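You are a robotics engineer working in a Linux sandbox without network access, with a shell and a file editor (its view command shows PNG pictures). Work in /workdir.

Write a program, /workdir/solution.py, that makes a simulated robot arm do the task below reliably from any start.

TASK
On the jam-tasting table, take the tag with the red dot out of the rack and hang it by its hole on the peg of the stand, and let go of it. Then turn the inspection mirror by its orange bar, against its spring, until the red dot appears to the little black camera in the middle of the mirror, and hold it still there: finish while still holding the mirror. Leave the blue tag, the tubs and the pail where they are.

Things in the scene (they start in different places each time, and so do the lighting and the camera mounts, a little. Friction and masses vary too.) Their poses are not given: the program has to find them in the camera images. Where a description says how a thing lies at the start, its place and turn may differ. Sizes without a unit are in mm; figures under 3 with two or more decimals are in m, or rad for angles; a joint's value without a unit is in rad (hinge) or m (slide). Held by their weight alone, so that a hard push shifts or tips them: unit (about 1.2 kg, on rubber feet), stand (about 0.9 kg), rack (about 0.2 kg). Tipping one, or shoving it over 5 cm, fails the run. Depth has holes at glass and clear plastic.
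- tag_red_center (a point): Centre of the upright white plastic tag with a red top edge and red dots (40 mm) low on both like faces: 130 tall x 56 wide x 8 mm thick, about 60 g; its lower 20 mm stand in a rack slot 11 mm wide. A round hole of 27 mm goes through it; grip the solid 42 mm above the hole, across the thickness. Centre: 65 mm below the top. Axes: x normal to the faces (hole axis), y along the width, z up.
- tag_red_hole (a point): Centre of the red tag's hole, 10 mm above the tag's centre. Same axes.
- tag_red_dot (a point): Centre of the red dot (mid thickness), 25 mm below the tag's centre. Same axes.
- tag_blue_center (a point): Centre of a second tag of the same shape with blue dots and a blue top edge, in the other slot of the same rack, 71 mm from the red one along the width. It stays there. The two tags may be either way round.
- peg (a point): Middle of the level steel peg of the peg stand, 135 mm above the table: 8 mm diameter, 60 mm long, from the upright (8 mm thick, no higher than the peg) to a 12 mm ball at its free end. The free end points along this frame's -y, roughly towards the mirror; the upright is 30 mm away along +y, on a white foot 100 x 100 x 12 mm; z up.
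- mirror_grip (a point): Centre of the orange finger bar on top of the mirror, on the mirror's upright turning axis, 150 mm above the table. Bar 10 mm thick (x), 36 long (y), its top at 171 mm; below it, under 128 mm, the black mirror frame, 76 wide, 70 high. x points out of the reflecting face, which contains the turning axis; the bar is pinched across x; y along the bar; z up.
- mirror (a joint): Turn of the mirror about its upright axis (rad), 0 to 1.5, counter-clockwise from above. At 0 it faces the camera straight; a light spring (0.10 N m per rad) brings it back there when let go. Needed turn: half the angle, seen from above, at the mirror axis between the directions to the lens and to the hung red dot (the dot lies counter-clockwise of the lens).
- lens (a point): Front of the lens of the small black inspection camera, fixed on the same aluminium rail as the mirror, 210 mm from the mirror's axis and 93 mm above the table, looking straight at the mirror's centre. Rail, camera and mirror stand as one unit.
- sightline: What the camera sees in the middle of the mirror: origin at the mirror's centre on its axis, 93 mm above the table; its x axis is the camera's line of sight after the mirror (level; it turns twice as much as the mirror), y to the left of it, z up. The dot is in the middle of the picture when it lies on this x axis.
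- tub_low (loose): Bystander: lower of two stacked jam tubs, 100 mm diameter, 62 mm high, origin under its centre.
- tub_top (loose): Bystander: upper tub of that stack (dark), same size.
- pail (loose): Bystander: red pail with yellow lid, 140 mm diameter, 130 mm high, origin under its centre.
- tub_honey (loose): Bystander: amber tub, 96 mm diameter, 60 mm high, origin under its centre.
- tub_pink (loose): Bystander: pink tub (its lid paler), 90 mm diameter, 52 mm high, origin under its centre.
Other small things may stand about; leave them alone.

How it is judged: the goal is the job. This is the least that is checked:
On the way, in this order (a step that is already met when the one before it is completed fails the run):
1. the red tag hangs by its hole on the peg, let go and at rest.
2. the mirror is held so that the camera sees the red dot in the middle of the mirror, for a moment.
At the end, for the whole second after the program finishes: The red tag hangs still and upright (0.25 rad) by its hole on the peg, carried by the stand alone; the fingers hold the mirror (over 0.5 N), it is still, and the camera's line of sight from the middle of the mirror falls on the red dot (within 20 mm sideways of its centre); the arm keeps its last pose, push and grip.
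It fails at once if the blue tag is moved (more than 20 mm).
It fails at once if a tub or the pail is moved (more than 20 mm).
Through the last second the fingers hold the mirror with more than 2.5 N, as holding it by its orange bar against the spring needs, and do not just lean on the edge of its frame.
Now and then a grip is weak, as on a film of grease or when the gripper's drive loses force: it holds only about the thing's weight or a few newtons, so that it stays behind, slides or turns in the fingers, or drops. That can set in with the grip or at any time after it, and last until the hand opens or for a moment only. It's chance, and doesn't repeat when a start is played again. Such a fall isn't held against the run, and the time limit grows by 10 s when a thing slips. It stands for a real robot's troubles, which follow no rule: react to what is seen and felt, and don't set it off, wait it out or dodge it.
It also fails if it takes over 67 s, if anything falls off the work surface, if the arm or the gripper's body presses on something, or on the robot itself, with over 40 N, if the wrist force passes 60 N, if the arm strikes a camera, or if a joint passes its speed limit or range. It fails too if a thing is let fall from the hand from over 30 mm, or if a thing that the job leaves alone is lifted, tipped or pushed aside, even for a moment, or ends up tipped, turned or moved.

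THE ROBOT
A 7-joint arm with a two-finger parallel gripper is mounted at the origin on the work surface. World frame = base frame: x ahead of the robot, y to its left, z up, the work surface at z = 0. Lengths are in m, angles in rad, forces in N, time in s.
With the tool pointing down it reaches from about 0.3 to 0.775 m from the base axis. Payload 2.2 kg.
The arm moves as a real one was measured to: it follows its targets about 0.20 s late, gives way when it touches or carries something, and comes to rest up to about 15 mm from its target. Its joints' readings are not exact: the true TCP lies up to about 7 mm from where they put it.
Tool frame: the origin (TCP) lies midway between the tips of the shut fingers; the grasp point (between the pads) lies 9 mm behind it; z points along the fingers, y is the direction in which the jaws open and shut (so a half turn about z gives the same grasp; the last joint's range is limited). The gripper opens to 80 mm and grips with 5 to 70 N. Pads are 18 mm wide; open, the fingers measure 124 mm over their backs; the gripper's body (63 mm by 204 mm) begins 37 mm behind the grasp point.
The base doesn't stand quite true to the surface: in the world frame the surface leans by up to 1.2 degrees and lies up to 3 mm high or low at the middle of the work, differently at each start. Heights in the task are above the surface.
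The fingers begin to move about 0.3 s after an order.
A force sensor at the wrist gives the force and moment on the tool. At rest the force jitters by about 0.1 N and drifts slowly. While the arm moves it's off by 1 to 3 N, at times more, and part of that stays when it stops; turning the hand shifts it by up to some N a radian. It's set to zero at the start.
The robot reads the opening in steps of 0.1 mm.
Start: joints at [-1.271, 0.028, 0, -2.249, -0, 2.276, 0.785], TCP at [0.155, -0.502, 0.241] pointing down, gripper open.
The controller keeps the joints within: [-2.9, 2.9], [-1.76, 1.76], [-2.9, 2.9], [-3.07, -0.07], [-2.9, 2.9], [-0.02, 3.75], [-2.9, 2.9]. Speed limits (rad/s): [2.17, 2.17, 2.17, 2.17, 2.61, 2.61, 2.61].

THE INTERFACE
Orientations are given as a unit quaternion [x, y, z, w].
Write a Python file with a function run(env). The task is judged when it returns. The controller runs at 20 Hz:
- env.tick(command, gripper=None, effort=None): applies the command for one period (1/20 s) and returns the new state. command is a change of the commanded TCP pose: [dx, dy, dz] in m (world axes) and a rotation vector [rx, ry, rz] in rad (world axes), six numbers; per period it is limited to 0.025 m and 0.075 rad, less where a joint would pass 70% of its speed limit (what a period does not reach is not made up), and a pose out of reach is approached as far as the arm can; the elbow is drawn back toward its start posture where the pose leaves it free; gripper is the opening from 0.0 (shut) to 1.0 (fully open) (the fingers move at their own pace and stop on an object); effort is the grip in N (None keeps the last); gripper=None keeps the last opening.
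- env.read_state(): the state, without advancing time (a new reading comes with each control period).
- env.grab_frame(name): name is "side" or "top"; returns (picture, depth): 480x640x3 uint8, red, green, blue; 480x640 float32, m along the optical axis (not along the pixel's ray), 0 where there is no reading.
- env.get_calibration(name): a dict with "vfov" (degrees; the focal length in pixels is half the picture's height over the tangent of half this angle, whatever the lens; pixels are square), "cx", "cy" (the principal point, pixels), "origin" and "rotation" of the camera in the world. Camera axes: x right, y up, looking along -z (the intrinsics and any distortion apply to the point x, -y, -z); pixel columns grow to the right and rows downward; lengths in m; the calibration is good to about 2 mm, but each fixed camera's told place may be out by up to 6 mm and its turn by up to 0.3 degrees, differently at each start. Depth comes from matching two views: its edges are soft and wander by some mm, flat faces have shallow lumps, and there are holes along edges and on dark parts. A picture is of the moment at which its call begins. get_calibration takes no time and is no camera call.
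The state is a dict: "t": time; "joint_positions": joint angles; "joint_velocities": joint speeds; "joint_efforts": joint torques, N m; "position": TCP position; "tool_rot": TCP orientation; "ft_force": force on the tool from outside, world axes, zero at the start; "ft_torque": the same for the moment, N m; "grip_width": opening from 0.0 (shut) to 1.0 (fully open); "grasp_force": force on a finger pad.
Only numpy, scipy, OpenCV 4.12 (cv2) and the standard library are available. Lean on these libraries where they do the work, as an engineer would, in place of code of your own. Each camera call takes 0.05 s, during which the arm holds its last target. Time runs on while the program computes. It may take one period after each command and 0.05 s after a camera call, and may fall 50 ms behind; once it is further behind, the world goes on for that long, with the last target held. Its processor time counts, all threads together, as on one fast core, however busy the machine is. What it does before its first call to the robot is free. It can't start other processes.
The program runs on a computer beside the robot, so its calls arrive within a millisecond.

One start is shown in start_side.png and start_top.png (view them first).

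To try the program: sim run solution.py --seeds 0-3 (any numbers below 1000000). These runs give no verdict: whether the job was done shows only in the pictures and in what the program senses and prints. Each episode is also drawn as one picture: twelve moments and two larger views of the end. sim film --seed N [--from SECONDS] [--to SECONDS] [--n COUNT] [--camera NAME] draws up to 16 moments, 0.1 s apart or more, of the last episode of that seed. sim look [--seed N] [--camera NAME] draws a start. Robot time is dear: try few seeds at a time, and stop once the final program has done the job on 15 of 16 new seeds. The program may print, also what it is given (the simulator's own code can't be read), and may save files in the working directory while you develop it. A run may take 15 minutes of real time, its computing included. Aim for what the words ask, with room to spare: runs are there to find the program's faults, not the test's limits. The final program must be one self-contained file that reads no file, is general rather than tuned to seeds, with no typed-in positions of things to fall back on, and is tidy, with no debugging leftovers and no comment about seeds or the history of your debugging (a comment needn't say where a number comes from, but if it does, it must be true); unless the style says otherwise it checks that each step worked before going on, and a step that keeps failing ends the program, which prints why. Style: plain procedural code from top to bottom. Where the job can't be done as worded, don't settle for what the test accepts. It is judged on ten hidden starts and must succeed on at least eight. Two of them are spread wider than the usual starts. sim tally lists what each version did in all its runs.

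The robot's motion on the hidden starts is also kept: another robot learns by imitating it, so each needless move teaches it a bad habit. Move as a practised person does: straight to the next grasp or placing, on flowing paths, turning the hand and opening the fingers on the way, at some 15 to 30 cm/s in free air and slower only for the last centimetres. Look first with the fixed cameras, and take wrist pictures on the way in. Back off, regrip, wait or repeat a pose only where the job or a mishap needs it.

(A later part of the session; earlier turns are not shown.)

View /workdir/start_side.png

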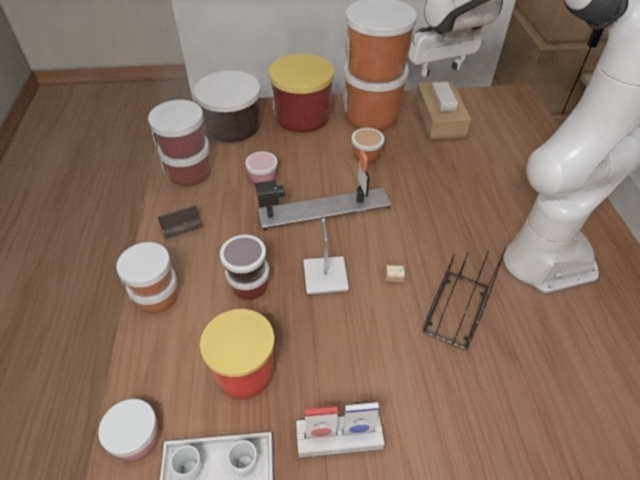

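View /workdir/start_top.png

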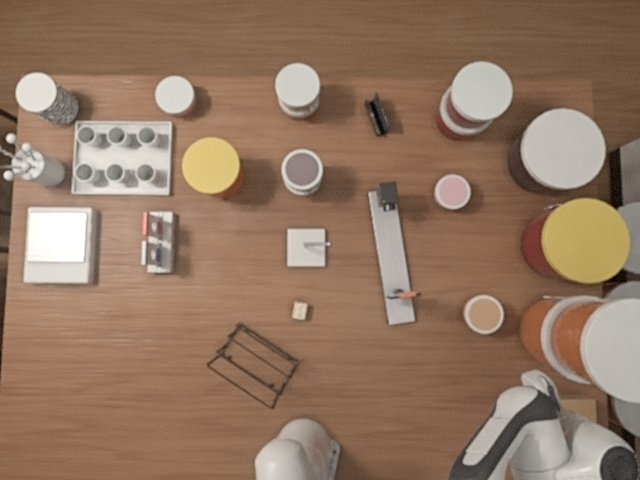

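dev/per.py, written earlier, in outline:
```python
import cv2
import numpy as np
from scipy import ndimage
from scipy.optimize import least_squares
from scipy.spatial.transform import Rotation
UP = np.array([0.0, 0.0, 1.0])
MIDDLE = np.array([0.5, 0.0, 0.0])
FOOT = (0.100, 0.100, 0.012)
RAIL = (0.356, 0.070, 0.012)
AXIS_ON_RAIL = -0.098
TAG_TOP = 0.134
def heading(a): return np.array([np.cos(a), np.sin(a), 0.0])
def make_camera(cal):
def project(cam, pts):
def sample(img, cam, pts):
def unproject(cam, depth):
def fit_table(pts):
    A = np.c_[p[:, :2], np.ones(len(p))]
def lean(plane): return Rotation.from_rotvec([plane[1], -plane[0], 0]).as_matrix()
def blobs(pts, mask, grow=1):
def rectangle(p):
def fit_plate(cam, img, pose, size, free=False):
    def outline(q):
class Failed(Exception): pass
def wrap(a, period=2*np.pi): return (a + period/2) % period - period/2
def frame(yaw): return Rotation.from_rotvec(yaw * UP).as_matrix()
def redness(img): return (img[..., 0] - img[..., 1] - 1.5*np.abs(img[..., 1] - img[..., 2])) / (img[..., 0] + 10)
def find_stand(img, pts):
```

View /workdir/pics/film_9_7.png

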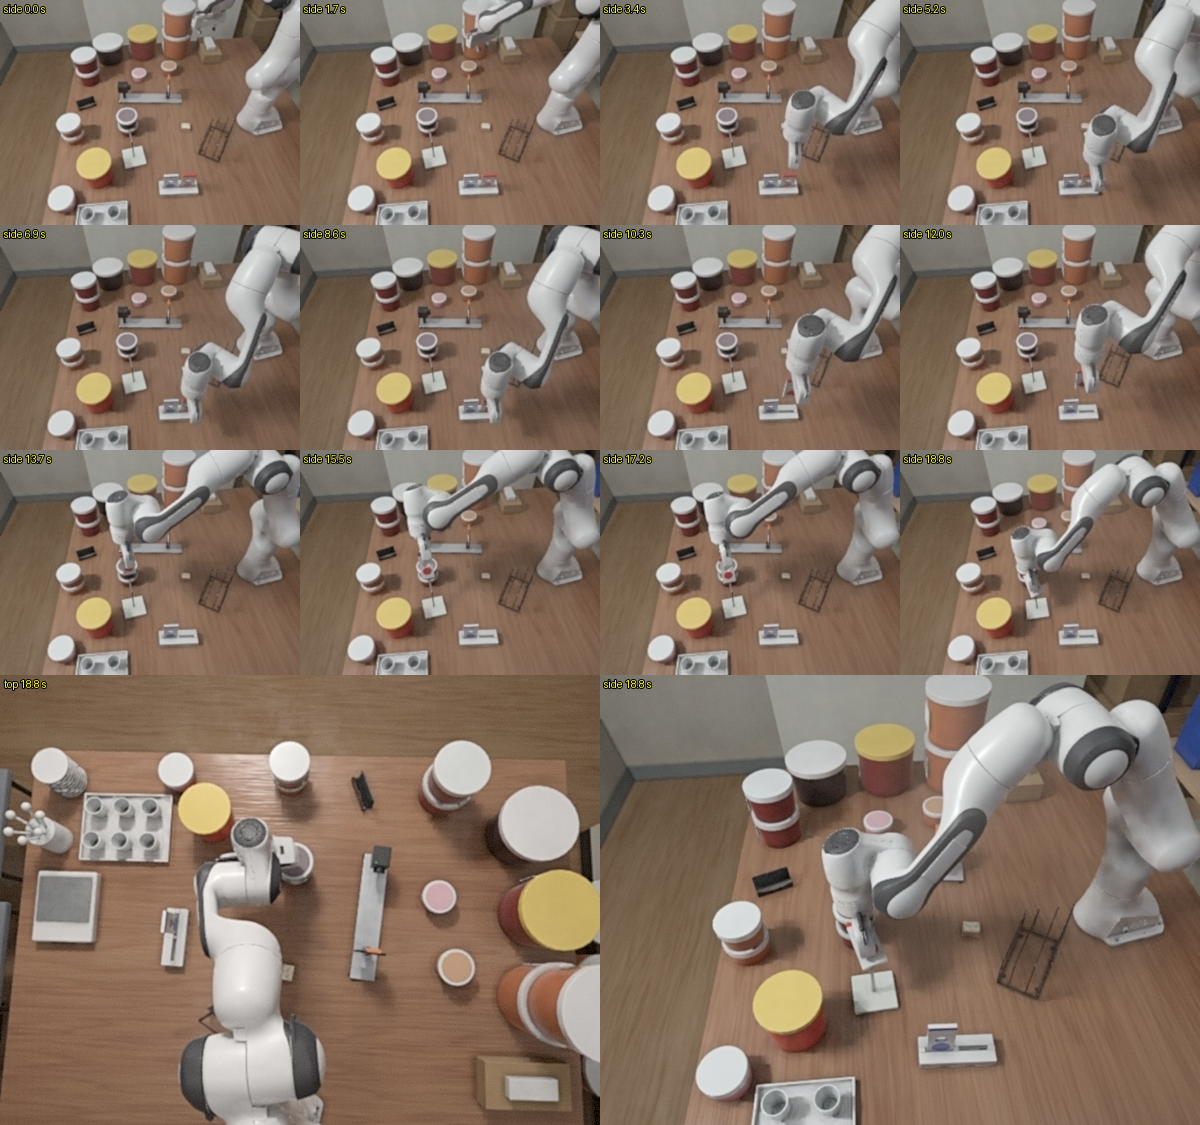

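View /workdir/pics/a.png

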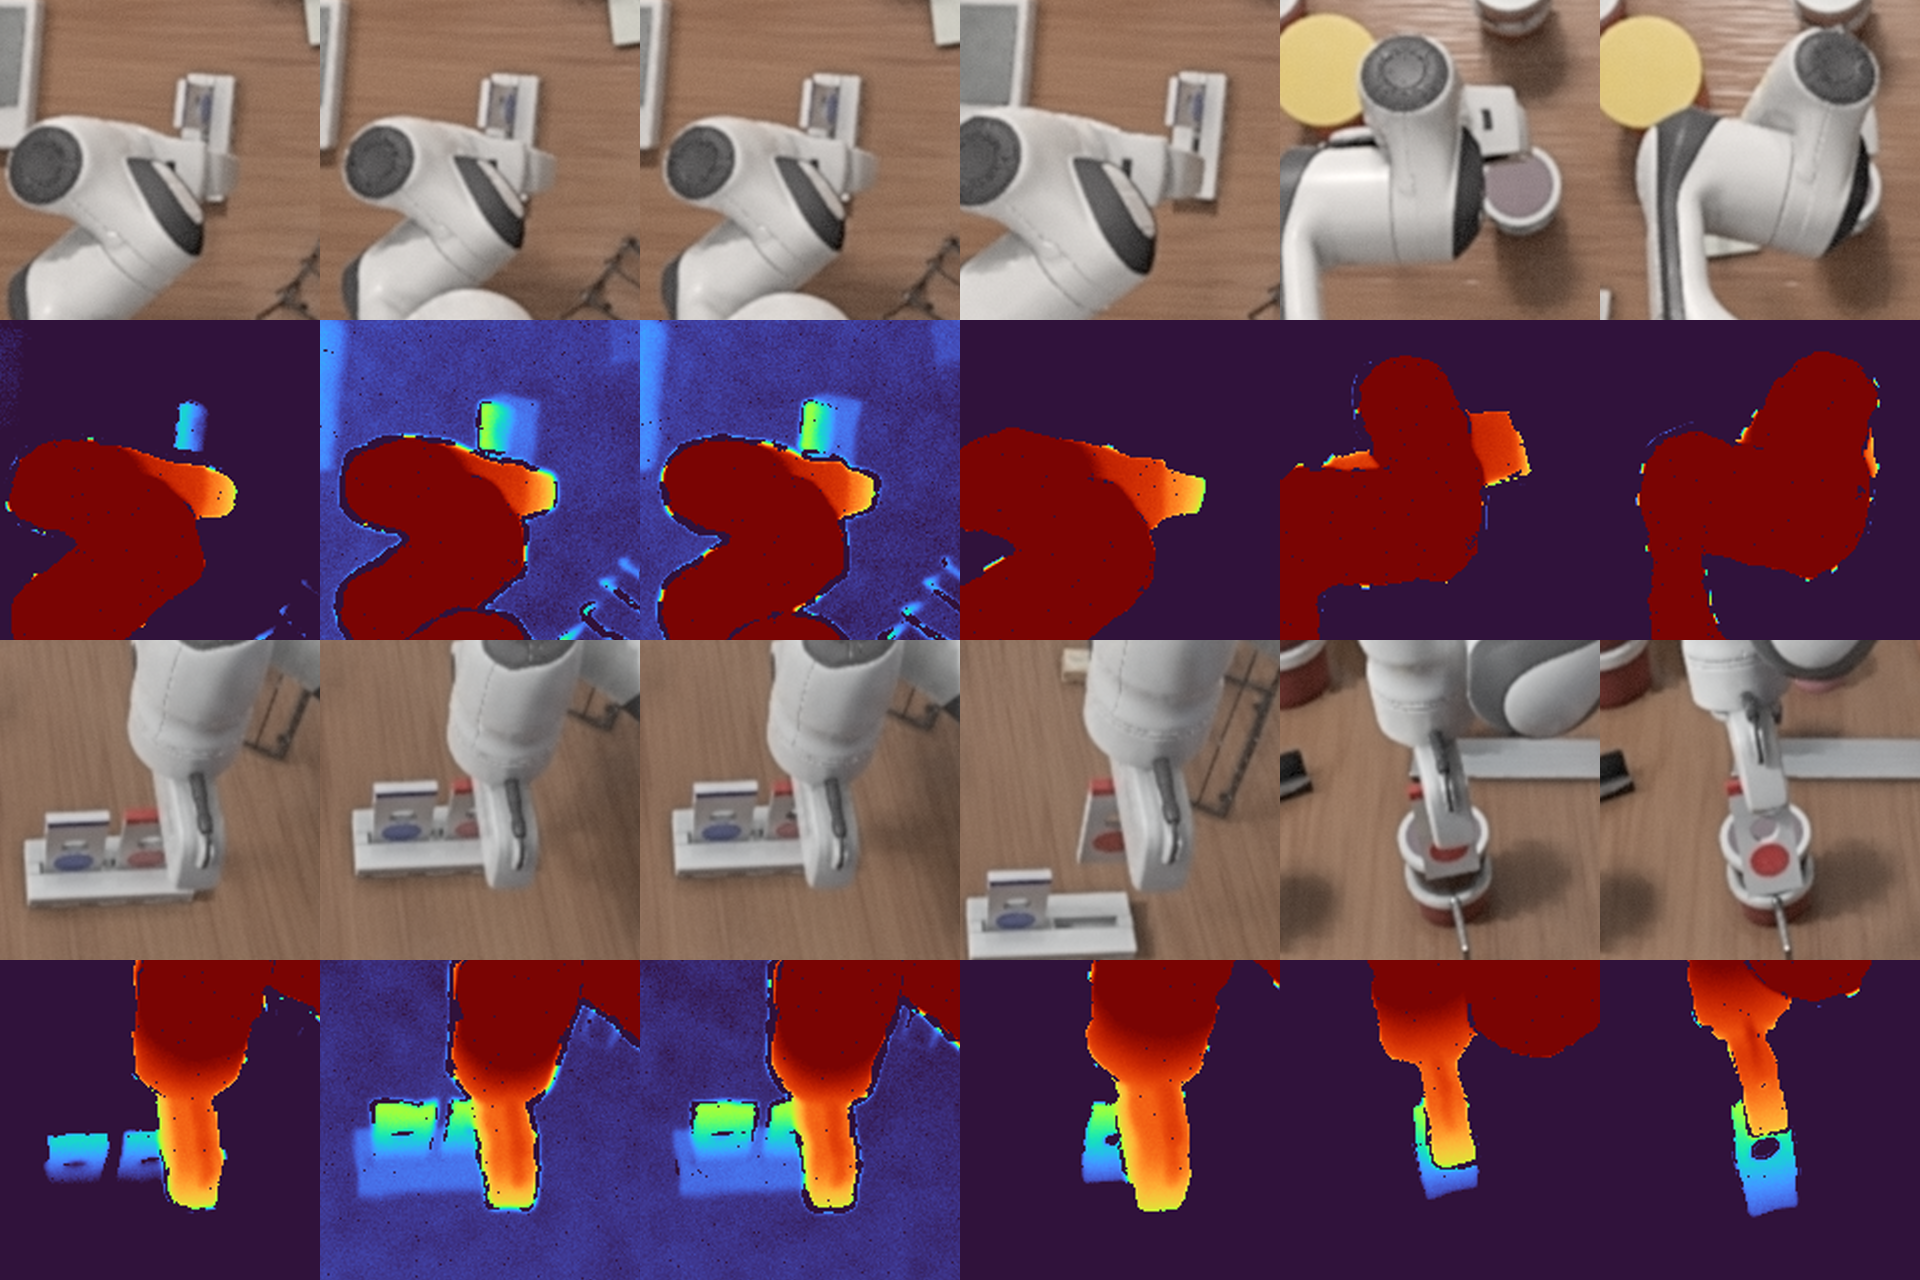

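```bash
cd /workdir; cat > dev/plot.py <<'E'
import cv2,numpy as np
def plot(panels,t,fn='pics/p.png',W=1800,H=260):
    out=[]
    cols=[(0,0,220),(0,150,0),(220,0,0),(0,150,200),(180,0,180),(150,150,0),(0,0,0)]
    for name,Y,*lim in panels:
        Y=np.array(Y,float).reshape(len(t),-1); lo,hi=lim[0] if lim else (np.nanmin(Y),np.nanmax(Y)+1e-9)
        im=np.full((H,W,3),255,np.uint8); X=(np.array(t)-t[0])/(t[-1]-t[0])*(W-60)+55
        fy=lambda y:(H-10-(np.clip(y,lo,hi)-lo)/(hi-lo)*(H-20))
        for y in np.linspace(lo,hi,9): cv2.line(im,(55,int(fy(y))),(W,int(fy(y))),(220,)*3); cv2.putText(im,'%.3g'%y,(0,int(fy(y))+4),0,.4,(0,0,0))
        for s in range(int(t[0])+1,int(t[-1])+1):
            x=int((s-t[0])/(t[-1]-t[0])*(W-60)+55); cv2.line(im,(x,0),(x,H),(220,)*3); cv2.putText(im,str(s),(x,H-2),0,.4,(0,0,0))
        for k in range(Y.shape[1]): cv2.polylines(im,[np.int32(np.c_[X,fy(Y[:,k])])],False,cols[k%7],1,cv2.LINE_AA)
        cv2.putText(im,name,(70,15),0,.5,(0,0,0)); out.append(im)
    cv2.imwrite(fn,np.vstack(out))
E
cat > dev/kin.py <<'E'
import numpy as np
DH=[(0,.333,0),(0,0,-1),(0,.316,1),(.0825,0,1),(-.0825,.384,-1),(0,0,1),(.088,0,1)]
def fk(q,L=.2194):
    T=np.eye(4);Z=[];O=[]
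    for (a,d,al),th in zip(DH,q):
        ca,sa=np.cos(al*np.pi/2),np.sin(al*np.pi/2);c,s=np.cos(th),np.sin(th)
        T=T@np.array([[c,-s,0,a],[s*ca,c*ca,-sa,-sa*d],[s*sa,c*sa,ca,ca*d],[0,0,0,1]]);Z.append(T[:3,2]);O.append(T[:3,3])
    p=T[:3,3]+L*T[:3,2]
    return p,np.vstack([np.cross(Z,p-np.array(O)).T,np.array(Z).T])
E
cat > dev/v6.py <<'E'
import sys; sys.path.insert(0,'dev')
from per import *; from plot import plot; from kin import fk
import pickle
d=pickle.load(open(sys.argv[1],'rb'))
S=[r[3] for r in d['rec']]; n=len(S)-35; S=S[:n]; N=d['notes'][:n]
g=lambda k:np.array([s[k] for s in S]); t=g('t'); p=g('position'); q=g('joint_positions'); qd=g('joint_velocities')
print([ (fk(q[i])[0]-p[i]).round(4) for i in (0,100,250)])
tp=np.array([x[2] for x in N]); tr=Rotation.from_quat([x[3] for x in N]); r=Rotation.from_quat(g('tool_rot'))
ticks=np.arange(n)
for lag in (2,3,4):
  k=np.maximum(ticks-lag,0); print(lag,(tp[k]-p).std(0))
k=np.maximum(ticks-3,0)
e=np.c_[tp[k]-p,(tr[k]*r.inv()).as_rotvec()]
eq=np.array([np.linalg.pinv(fk(q[i])[1])@e[i] for i in range(n)])
plot([('pos err vs cmd lag3',e[:,:3]*1000,(-16,16)),('rot err',e[:,3:]*1000,(-40,40)),('joint err',eq*1000,(-24,24)),('qd',qd,(-.2,.2)),('F',g('ft_force'),(-4,4)),('T',g('ft_torque'),(-.4,.4))],t)
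E
python3 dev/v6.py logs/exp1_390222.pkl
```

View /workdir/pics/p.png

```text
[array([ 0.    , -0.    , -0.0002]), array([ 0.    ,  0.    , -0.0002]), array([ 0.    ,  0.    , -0.0002])]
2 [0.00731592 0.01154362 0.00787428]
3 [0.00553232 0.00517195 0.0055692 ]
4 [0.0057859  0.00394806 0.00356726]
```

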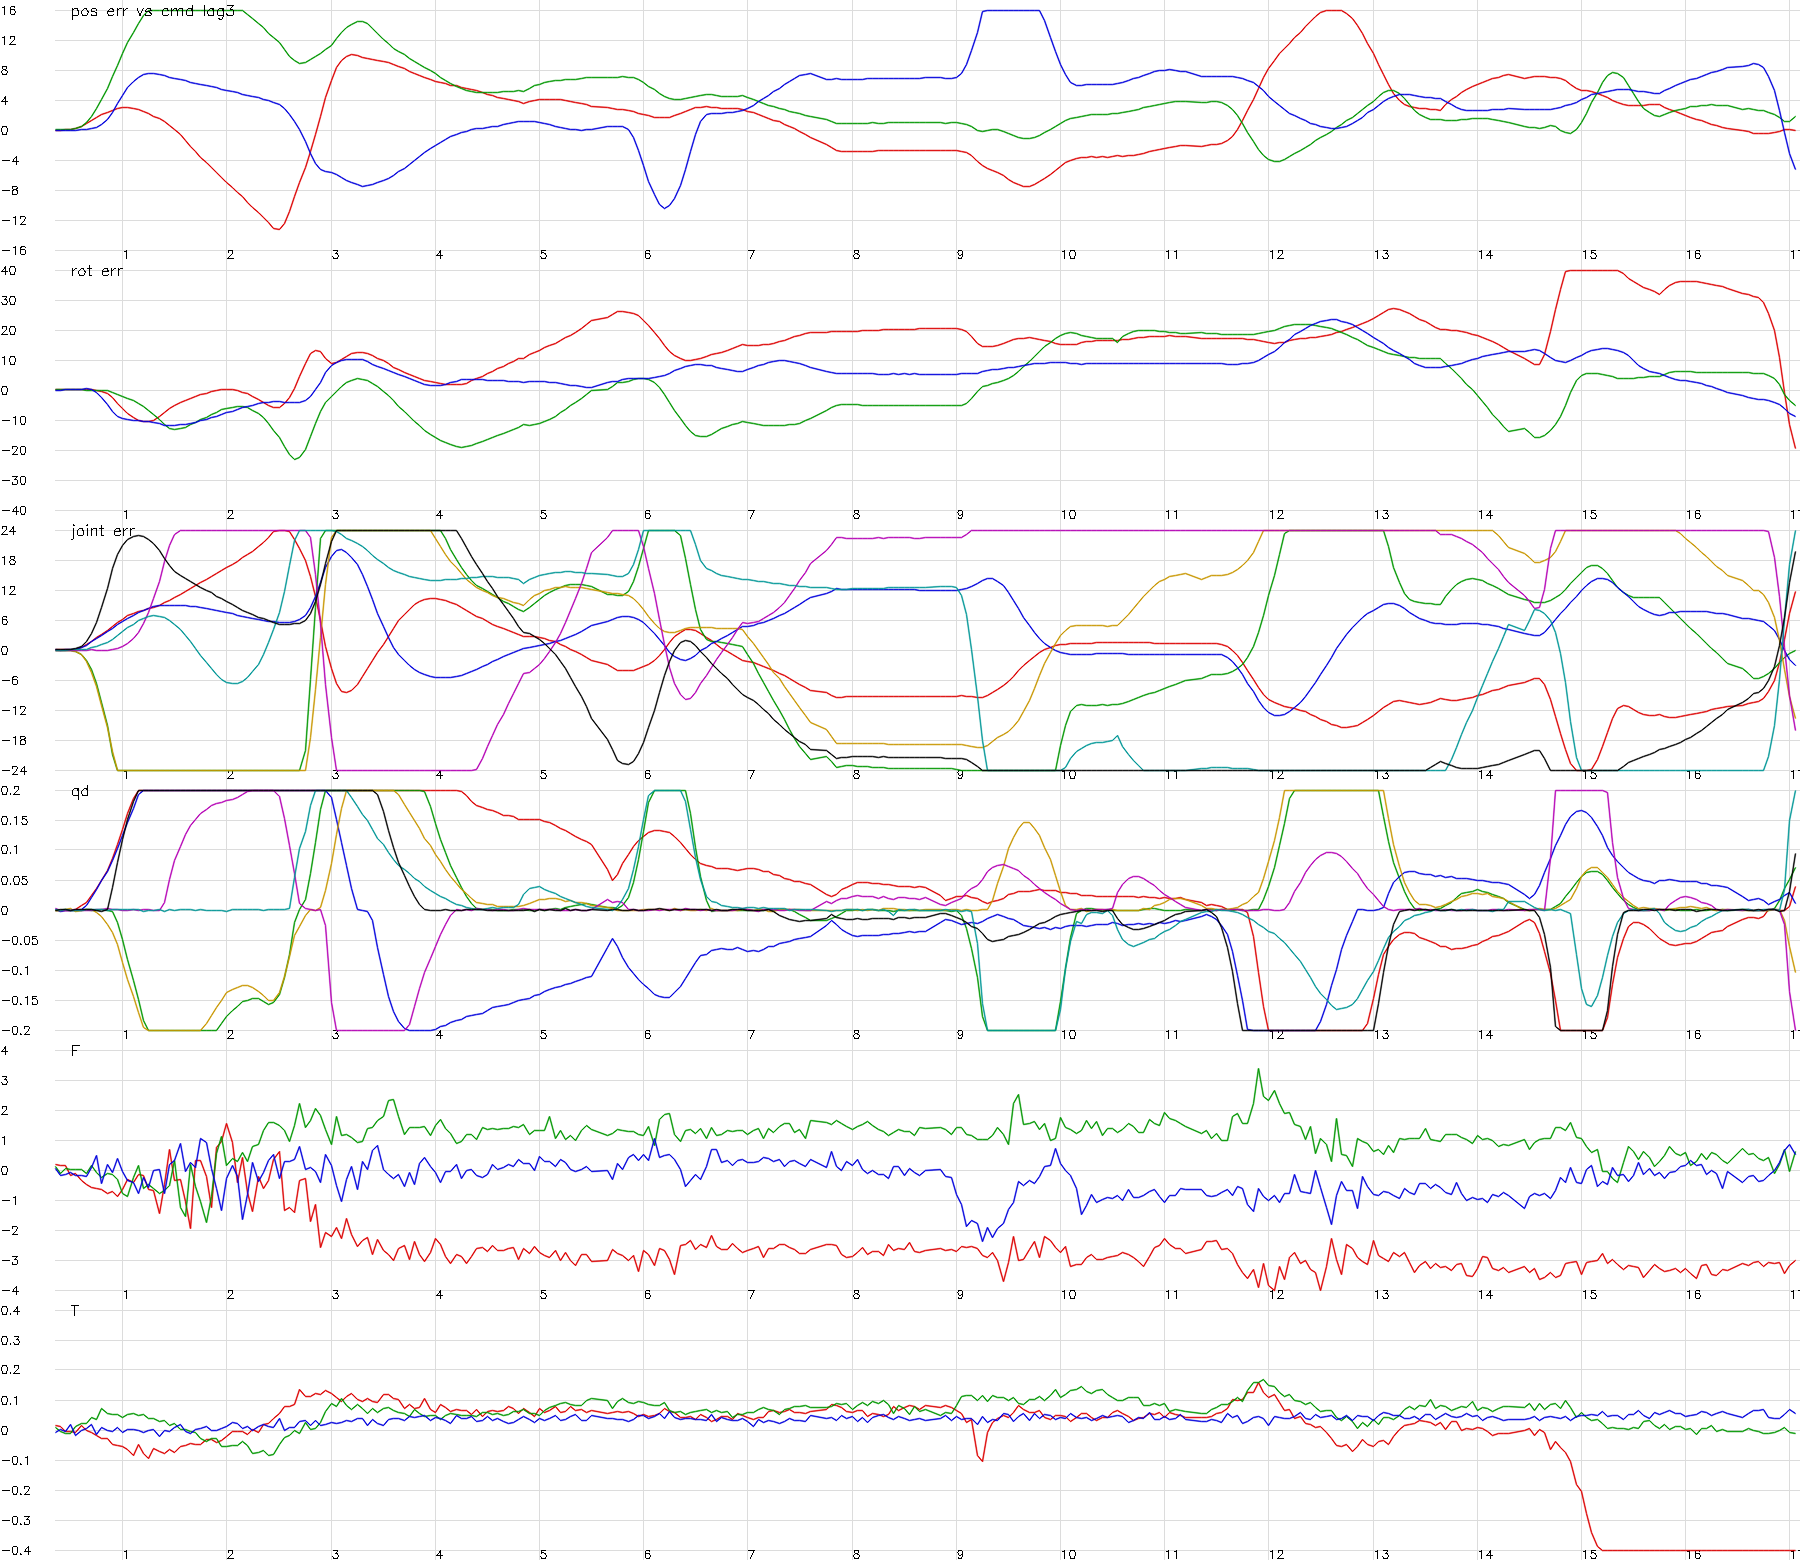

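```bash
cd /workdir; cat > dev/id.py <<'E'
import sys; sys.path.insert(0,'dev')
from per import *; from plot import plot; from kin import fk
import pickle
from scipy.linalg import null_space
np.set_printoptions(precision=4,suppress=True,linewidth=200)
d=pickle.load(open(sys.argv[1],'rb'))
S=[r[3] for r in d['rec']]; n=len(S)-35; S=S[:n]; N=d['notes'][:n]
g=lambda k:np.array([s[k] for s in S]); t=g('t'); p=g('position'); q=g('joint_positions'); qd=g('joint_velocities')
tp=np.array([x[2] for x in N]); tr=Rotation.from_quat([x[3] for x in N]); r=Rotation.from_quat(g('tool_rot'))
qdd=np.gradient(qd,t,axis=0)
W=np.diag([1,1,1,.3,.3,.3])
for lag in (0,1,2,3):
  k=np.maximum(np.arange(n)-lag,0)
  e=np.c_[tp[k]-p,(tr[k]*r.inv()).as_rotvec()]
  A=[];b=[]
  for i in range(3,n-1):
    if t[i+1]-t[i-3]>.21: continue
    J=W@fk(q[i]+qd[i]*(.2-lag*.05)/2)[1]; stuck=abs(qd[i])<.008
    Pn=null_space(J[:,stuck].T).T if stuck.any() else np.eye(6)
    A.append(Pn@np.c_[J*qd[i],J*np.sign(qd[i]),J*qdd[i],J]); b.append(Pn@W@e[i])
  A=np.vstack(A);b=np.concatenate(b); x=np.linalg.lstsq(np.vstack([A,1e-2*np.eye(28)]),np.r_[b,np.zeros(28)],rcond=None)[0]
  print(lag,(A@x-b).std()); print(x.reshape(4,7))
print(q[::20])
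E
python3 dev/id.py logs/exp1_390222.pkl
```

```text
0 0.0025453286690829626
[[ 0.1663  0.2226  0.1699  0.2329  0.1717  0.2748  0.1798]
 [ 0.0036  0.0108  0.0013  0.0085  0.0184  0.0058  0.0143]
 [ 0.0162  0.0253  0.0128  0.0202  0.0108  0.0208  0.0148]
 [-0.0192 -0.0075  0.0194 -0.0014  0.0087 -0.002  -0.0114]]
1 0.0023840873567628003
[[ 0.1199  0.1846  0.1211  0.1916  0.1261  0.2311  0.1311]
 [ 0.0032  0.0096  0.0009  0.0079  0.0183  0.006   0.0147]
 [ 0.0097  0.0167  0.0066  0.0116  0.0039  0.0122  0.0072]
 [-0.0192 -0.0076  0.0192 -0.0015  0.0082 -0.002  -0.0108]]
2 0.002325110372806454
[[ 0.0725  0.1428  0.0715  0.1467  0.0765  0.1846  0.0812]
 [ 0.0028  0.0087  0.0007  0.0074  0.0185  0.0061  0.0151]
 [ 0.005   0.0096  0.0026  0.0046 -0.0014  0.005   0.0017]
 [-0.0189 -0.0077  0.0187 -0.0016  0.0079 -0.0019 -0.0104]]
3 0.0023226278059848434
[[ 0.0246  0.0978  0.0215  0.099   0.0244  0.1354  0.0306]
 [ 0.0025  0.0079  0.0005  0.007   0.0187  0.0062  0.0154]
 [ 0.0024  0.0042  0.0008 -0.0005 -0.0047 -0.0004 -0.0016]
 [-0.0183 -0.0079  0.0181 -0.0017  0.0077 -0.0017 -0.0101]]
[[-1.271   0.0279  0.0001 -2.2481  0.      2.2763  0.7854]
 [-1.1681 -0.0304  0.0921 -2.3187 -0.      2.2763  0.8714]
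 [-0.6158 -0.2413  0.4516 -2.503   0.1493  2.2762  1.2186]
 [-0.0832 -0.0895  0.6644 -2.47    0.0725  2.4105  1.5183]
 [ 0.1857  0.1485  0.4996 -2.3343 -0.0897  2.4652  1.5747]
 [ 0.3381  0.1496  0.3516 -2.3223 -0.0896  2.4816  1.5747]
 [ 0.4546  0.271   0.2297 -2.32   -0.0843  2.6006  1.5747]
 [ 0.5219  0.2835  0.1635 -2.3197 -0.0843  2.615   1.5725]
 [ 0.5656  0.2767  0.1209 -2.3197 -0.0674  2.615   1.5555]
 [ 0.5927  0.1001  0.0966 -2.2914 -0.0255  2.4243  1.5264]
 [ 0.6202 -0.0319  0.0699 -2.2531 -0.0082  2.2565  1.5149]
 [ 0.6357 -0.0319  0.0381 -2.2453  0.0111  2.2308  1.4802]
 [ 0.3492  0.183  -0.1737 -1.9557  0.0518  2.147   0.8099]
 [ 0.2424  0.3062 -0.1409 -1.7897  0.0665  2.0945  0.6929]
 [ 0.172   0.3227 -0.0815 -1.7754  0.1159  2.0993  0.6519]
 [ 0.0211  0.3495  0.0151 -1.7468  0.3328  2.0503  0.4831]
 [-0.0118  0.3513  0.051  -1.7456  0.3395  2.0391  0.4831]]
```

```bash
cd /workdir; cat > dev/v7.py <<'E'
import sys; sys.path.insert(0,'dev')
from per import *; from kin import fk
import pickle
np.set_printoptions(precision=1,suppress=True,linewidth=200)
d=pickle.load(open(sys.argv[1],'rb'))
rows={'top':[],'side':[]}
for n,st,(im,dp) in d['frames'][6:]:
    cam=make_camera(d['cal'][n]); r=40;k=4
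    R6=(Rotation.from_quat(st['tool_rot'])*Rotation.from_rotvec([0,0,np.pi/4-st['joint_positions'][6]])).as_matrix()
    c=st['position']-.3*R6[:,2]
    x0,y0=(project(cam,c)-r).astype(int)
    M=np.float32([[k,0,-k*x0],[0,k,-k*y0]])
    P=(unproject(cam,dp)-st['position'])@R6
    h=np.nan_to_num(-P[...,2],nan=-1)
    hh=cv2.applyColorMap(np.clip((h-.27)/.05*255,0,255).astype(np.uint8),cv2.COLORMAP_TURBO)
    m=(h>.27)&(np.hypot(P[...,0],P[...,1])<.05)&(im.mean(2)<130)
    p=P[m]; print(n,p.mean(0)*1000,p.std(0)*1000,len(p),np.linalg.svd(p-p.mean(0),full_matrices=0)[2][2]*100)
    rows[n].append(np.vstack([cv2.warpAffine(a,M,(2*r*k,2*r*k),flags=cv2.INTER_CUBIC) for a in (im[...,::-1],hh)]))
cv2.imwrite('pics/a.png',np.vstack([np.hstack(v) for v in rows.values()]))
E
python3 dev/v7.py logs/exp1_390222.pkl
```

View /workdir/pics/a.png

```text
top [  -7.6    1.9 -292.6] [15.9 16.4  4.5] 1061 [-22.3   2.9  97.4]
side [   2.9   -2.8 -290. ] [17.5 18.1  5.5] 2088 [ 19.5  -6.6 -97.9]
top [  -7.2    1.4 -293. ] [16.1 16.3  4.1] 951 [ 19.4  -0.1 -98.1]
side [   2.8   -3.1 -290.5] [17.  18.3  5.9] 1902 [ 23.7  -6.9 -96.9]
top [  -6.4    1.9 -292.5] [16.4 16.   4.7] 954 [ 21.3  -1.2 -97.7]
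side [   2.5   -2.8 -290.1] [17.2 18.4  5.7] 1895 [ 20.9  -4.9 -97.7]
top [  -7.8    1.4 -292. ] [15.7 16.6  4. ] 1412 [ 20.2   1.2 -97.9]
side [   4.1   -4.  -290.2] [16.8 18.3  5.9] 2501 [ 24.9  -6.1 -96.7]
top [  -7.3    4.2 -291.7] [17.2 18.5  5.1] 1099 [ 13.   10.2 -98.6]
side [   1.4   -6.6 -291.6] [16.2 15.2  4.5] 714 [ 21.6   8.1 -97.3]
top [  -7.1    3.  -292.4] [15.8 16.7  4.3] 1091 [ 20.1   5.7 -97.8]
side [   0.1   -9.3 -290.8] [14.7 17.5  4.1] 151 [-21.6  -8.2  97.3]
```

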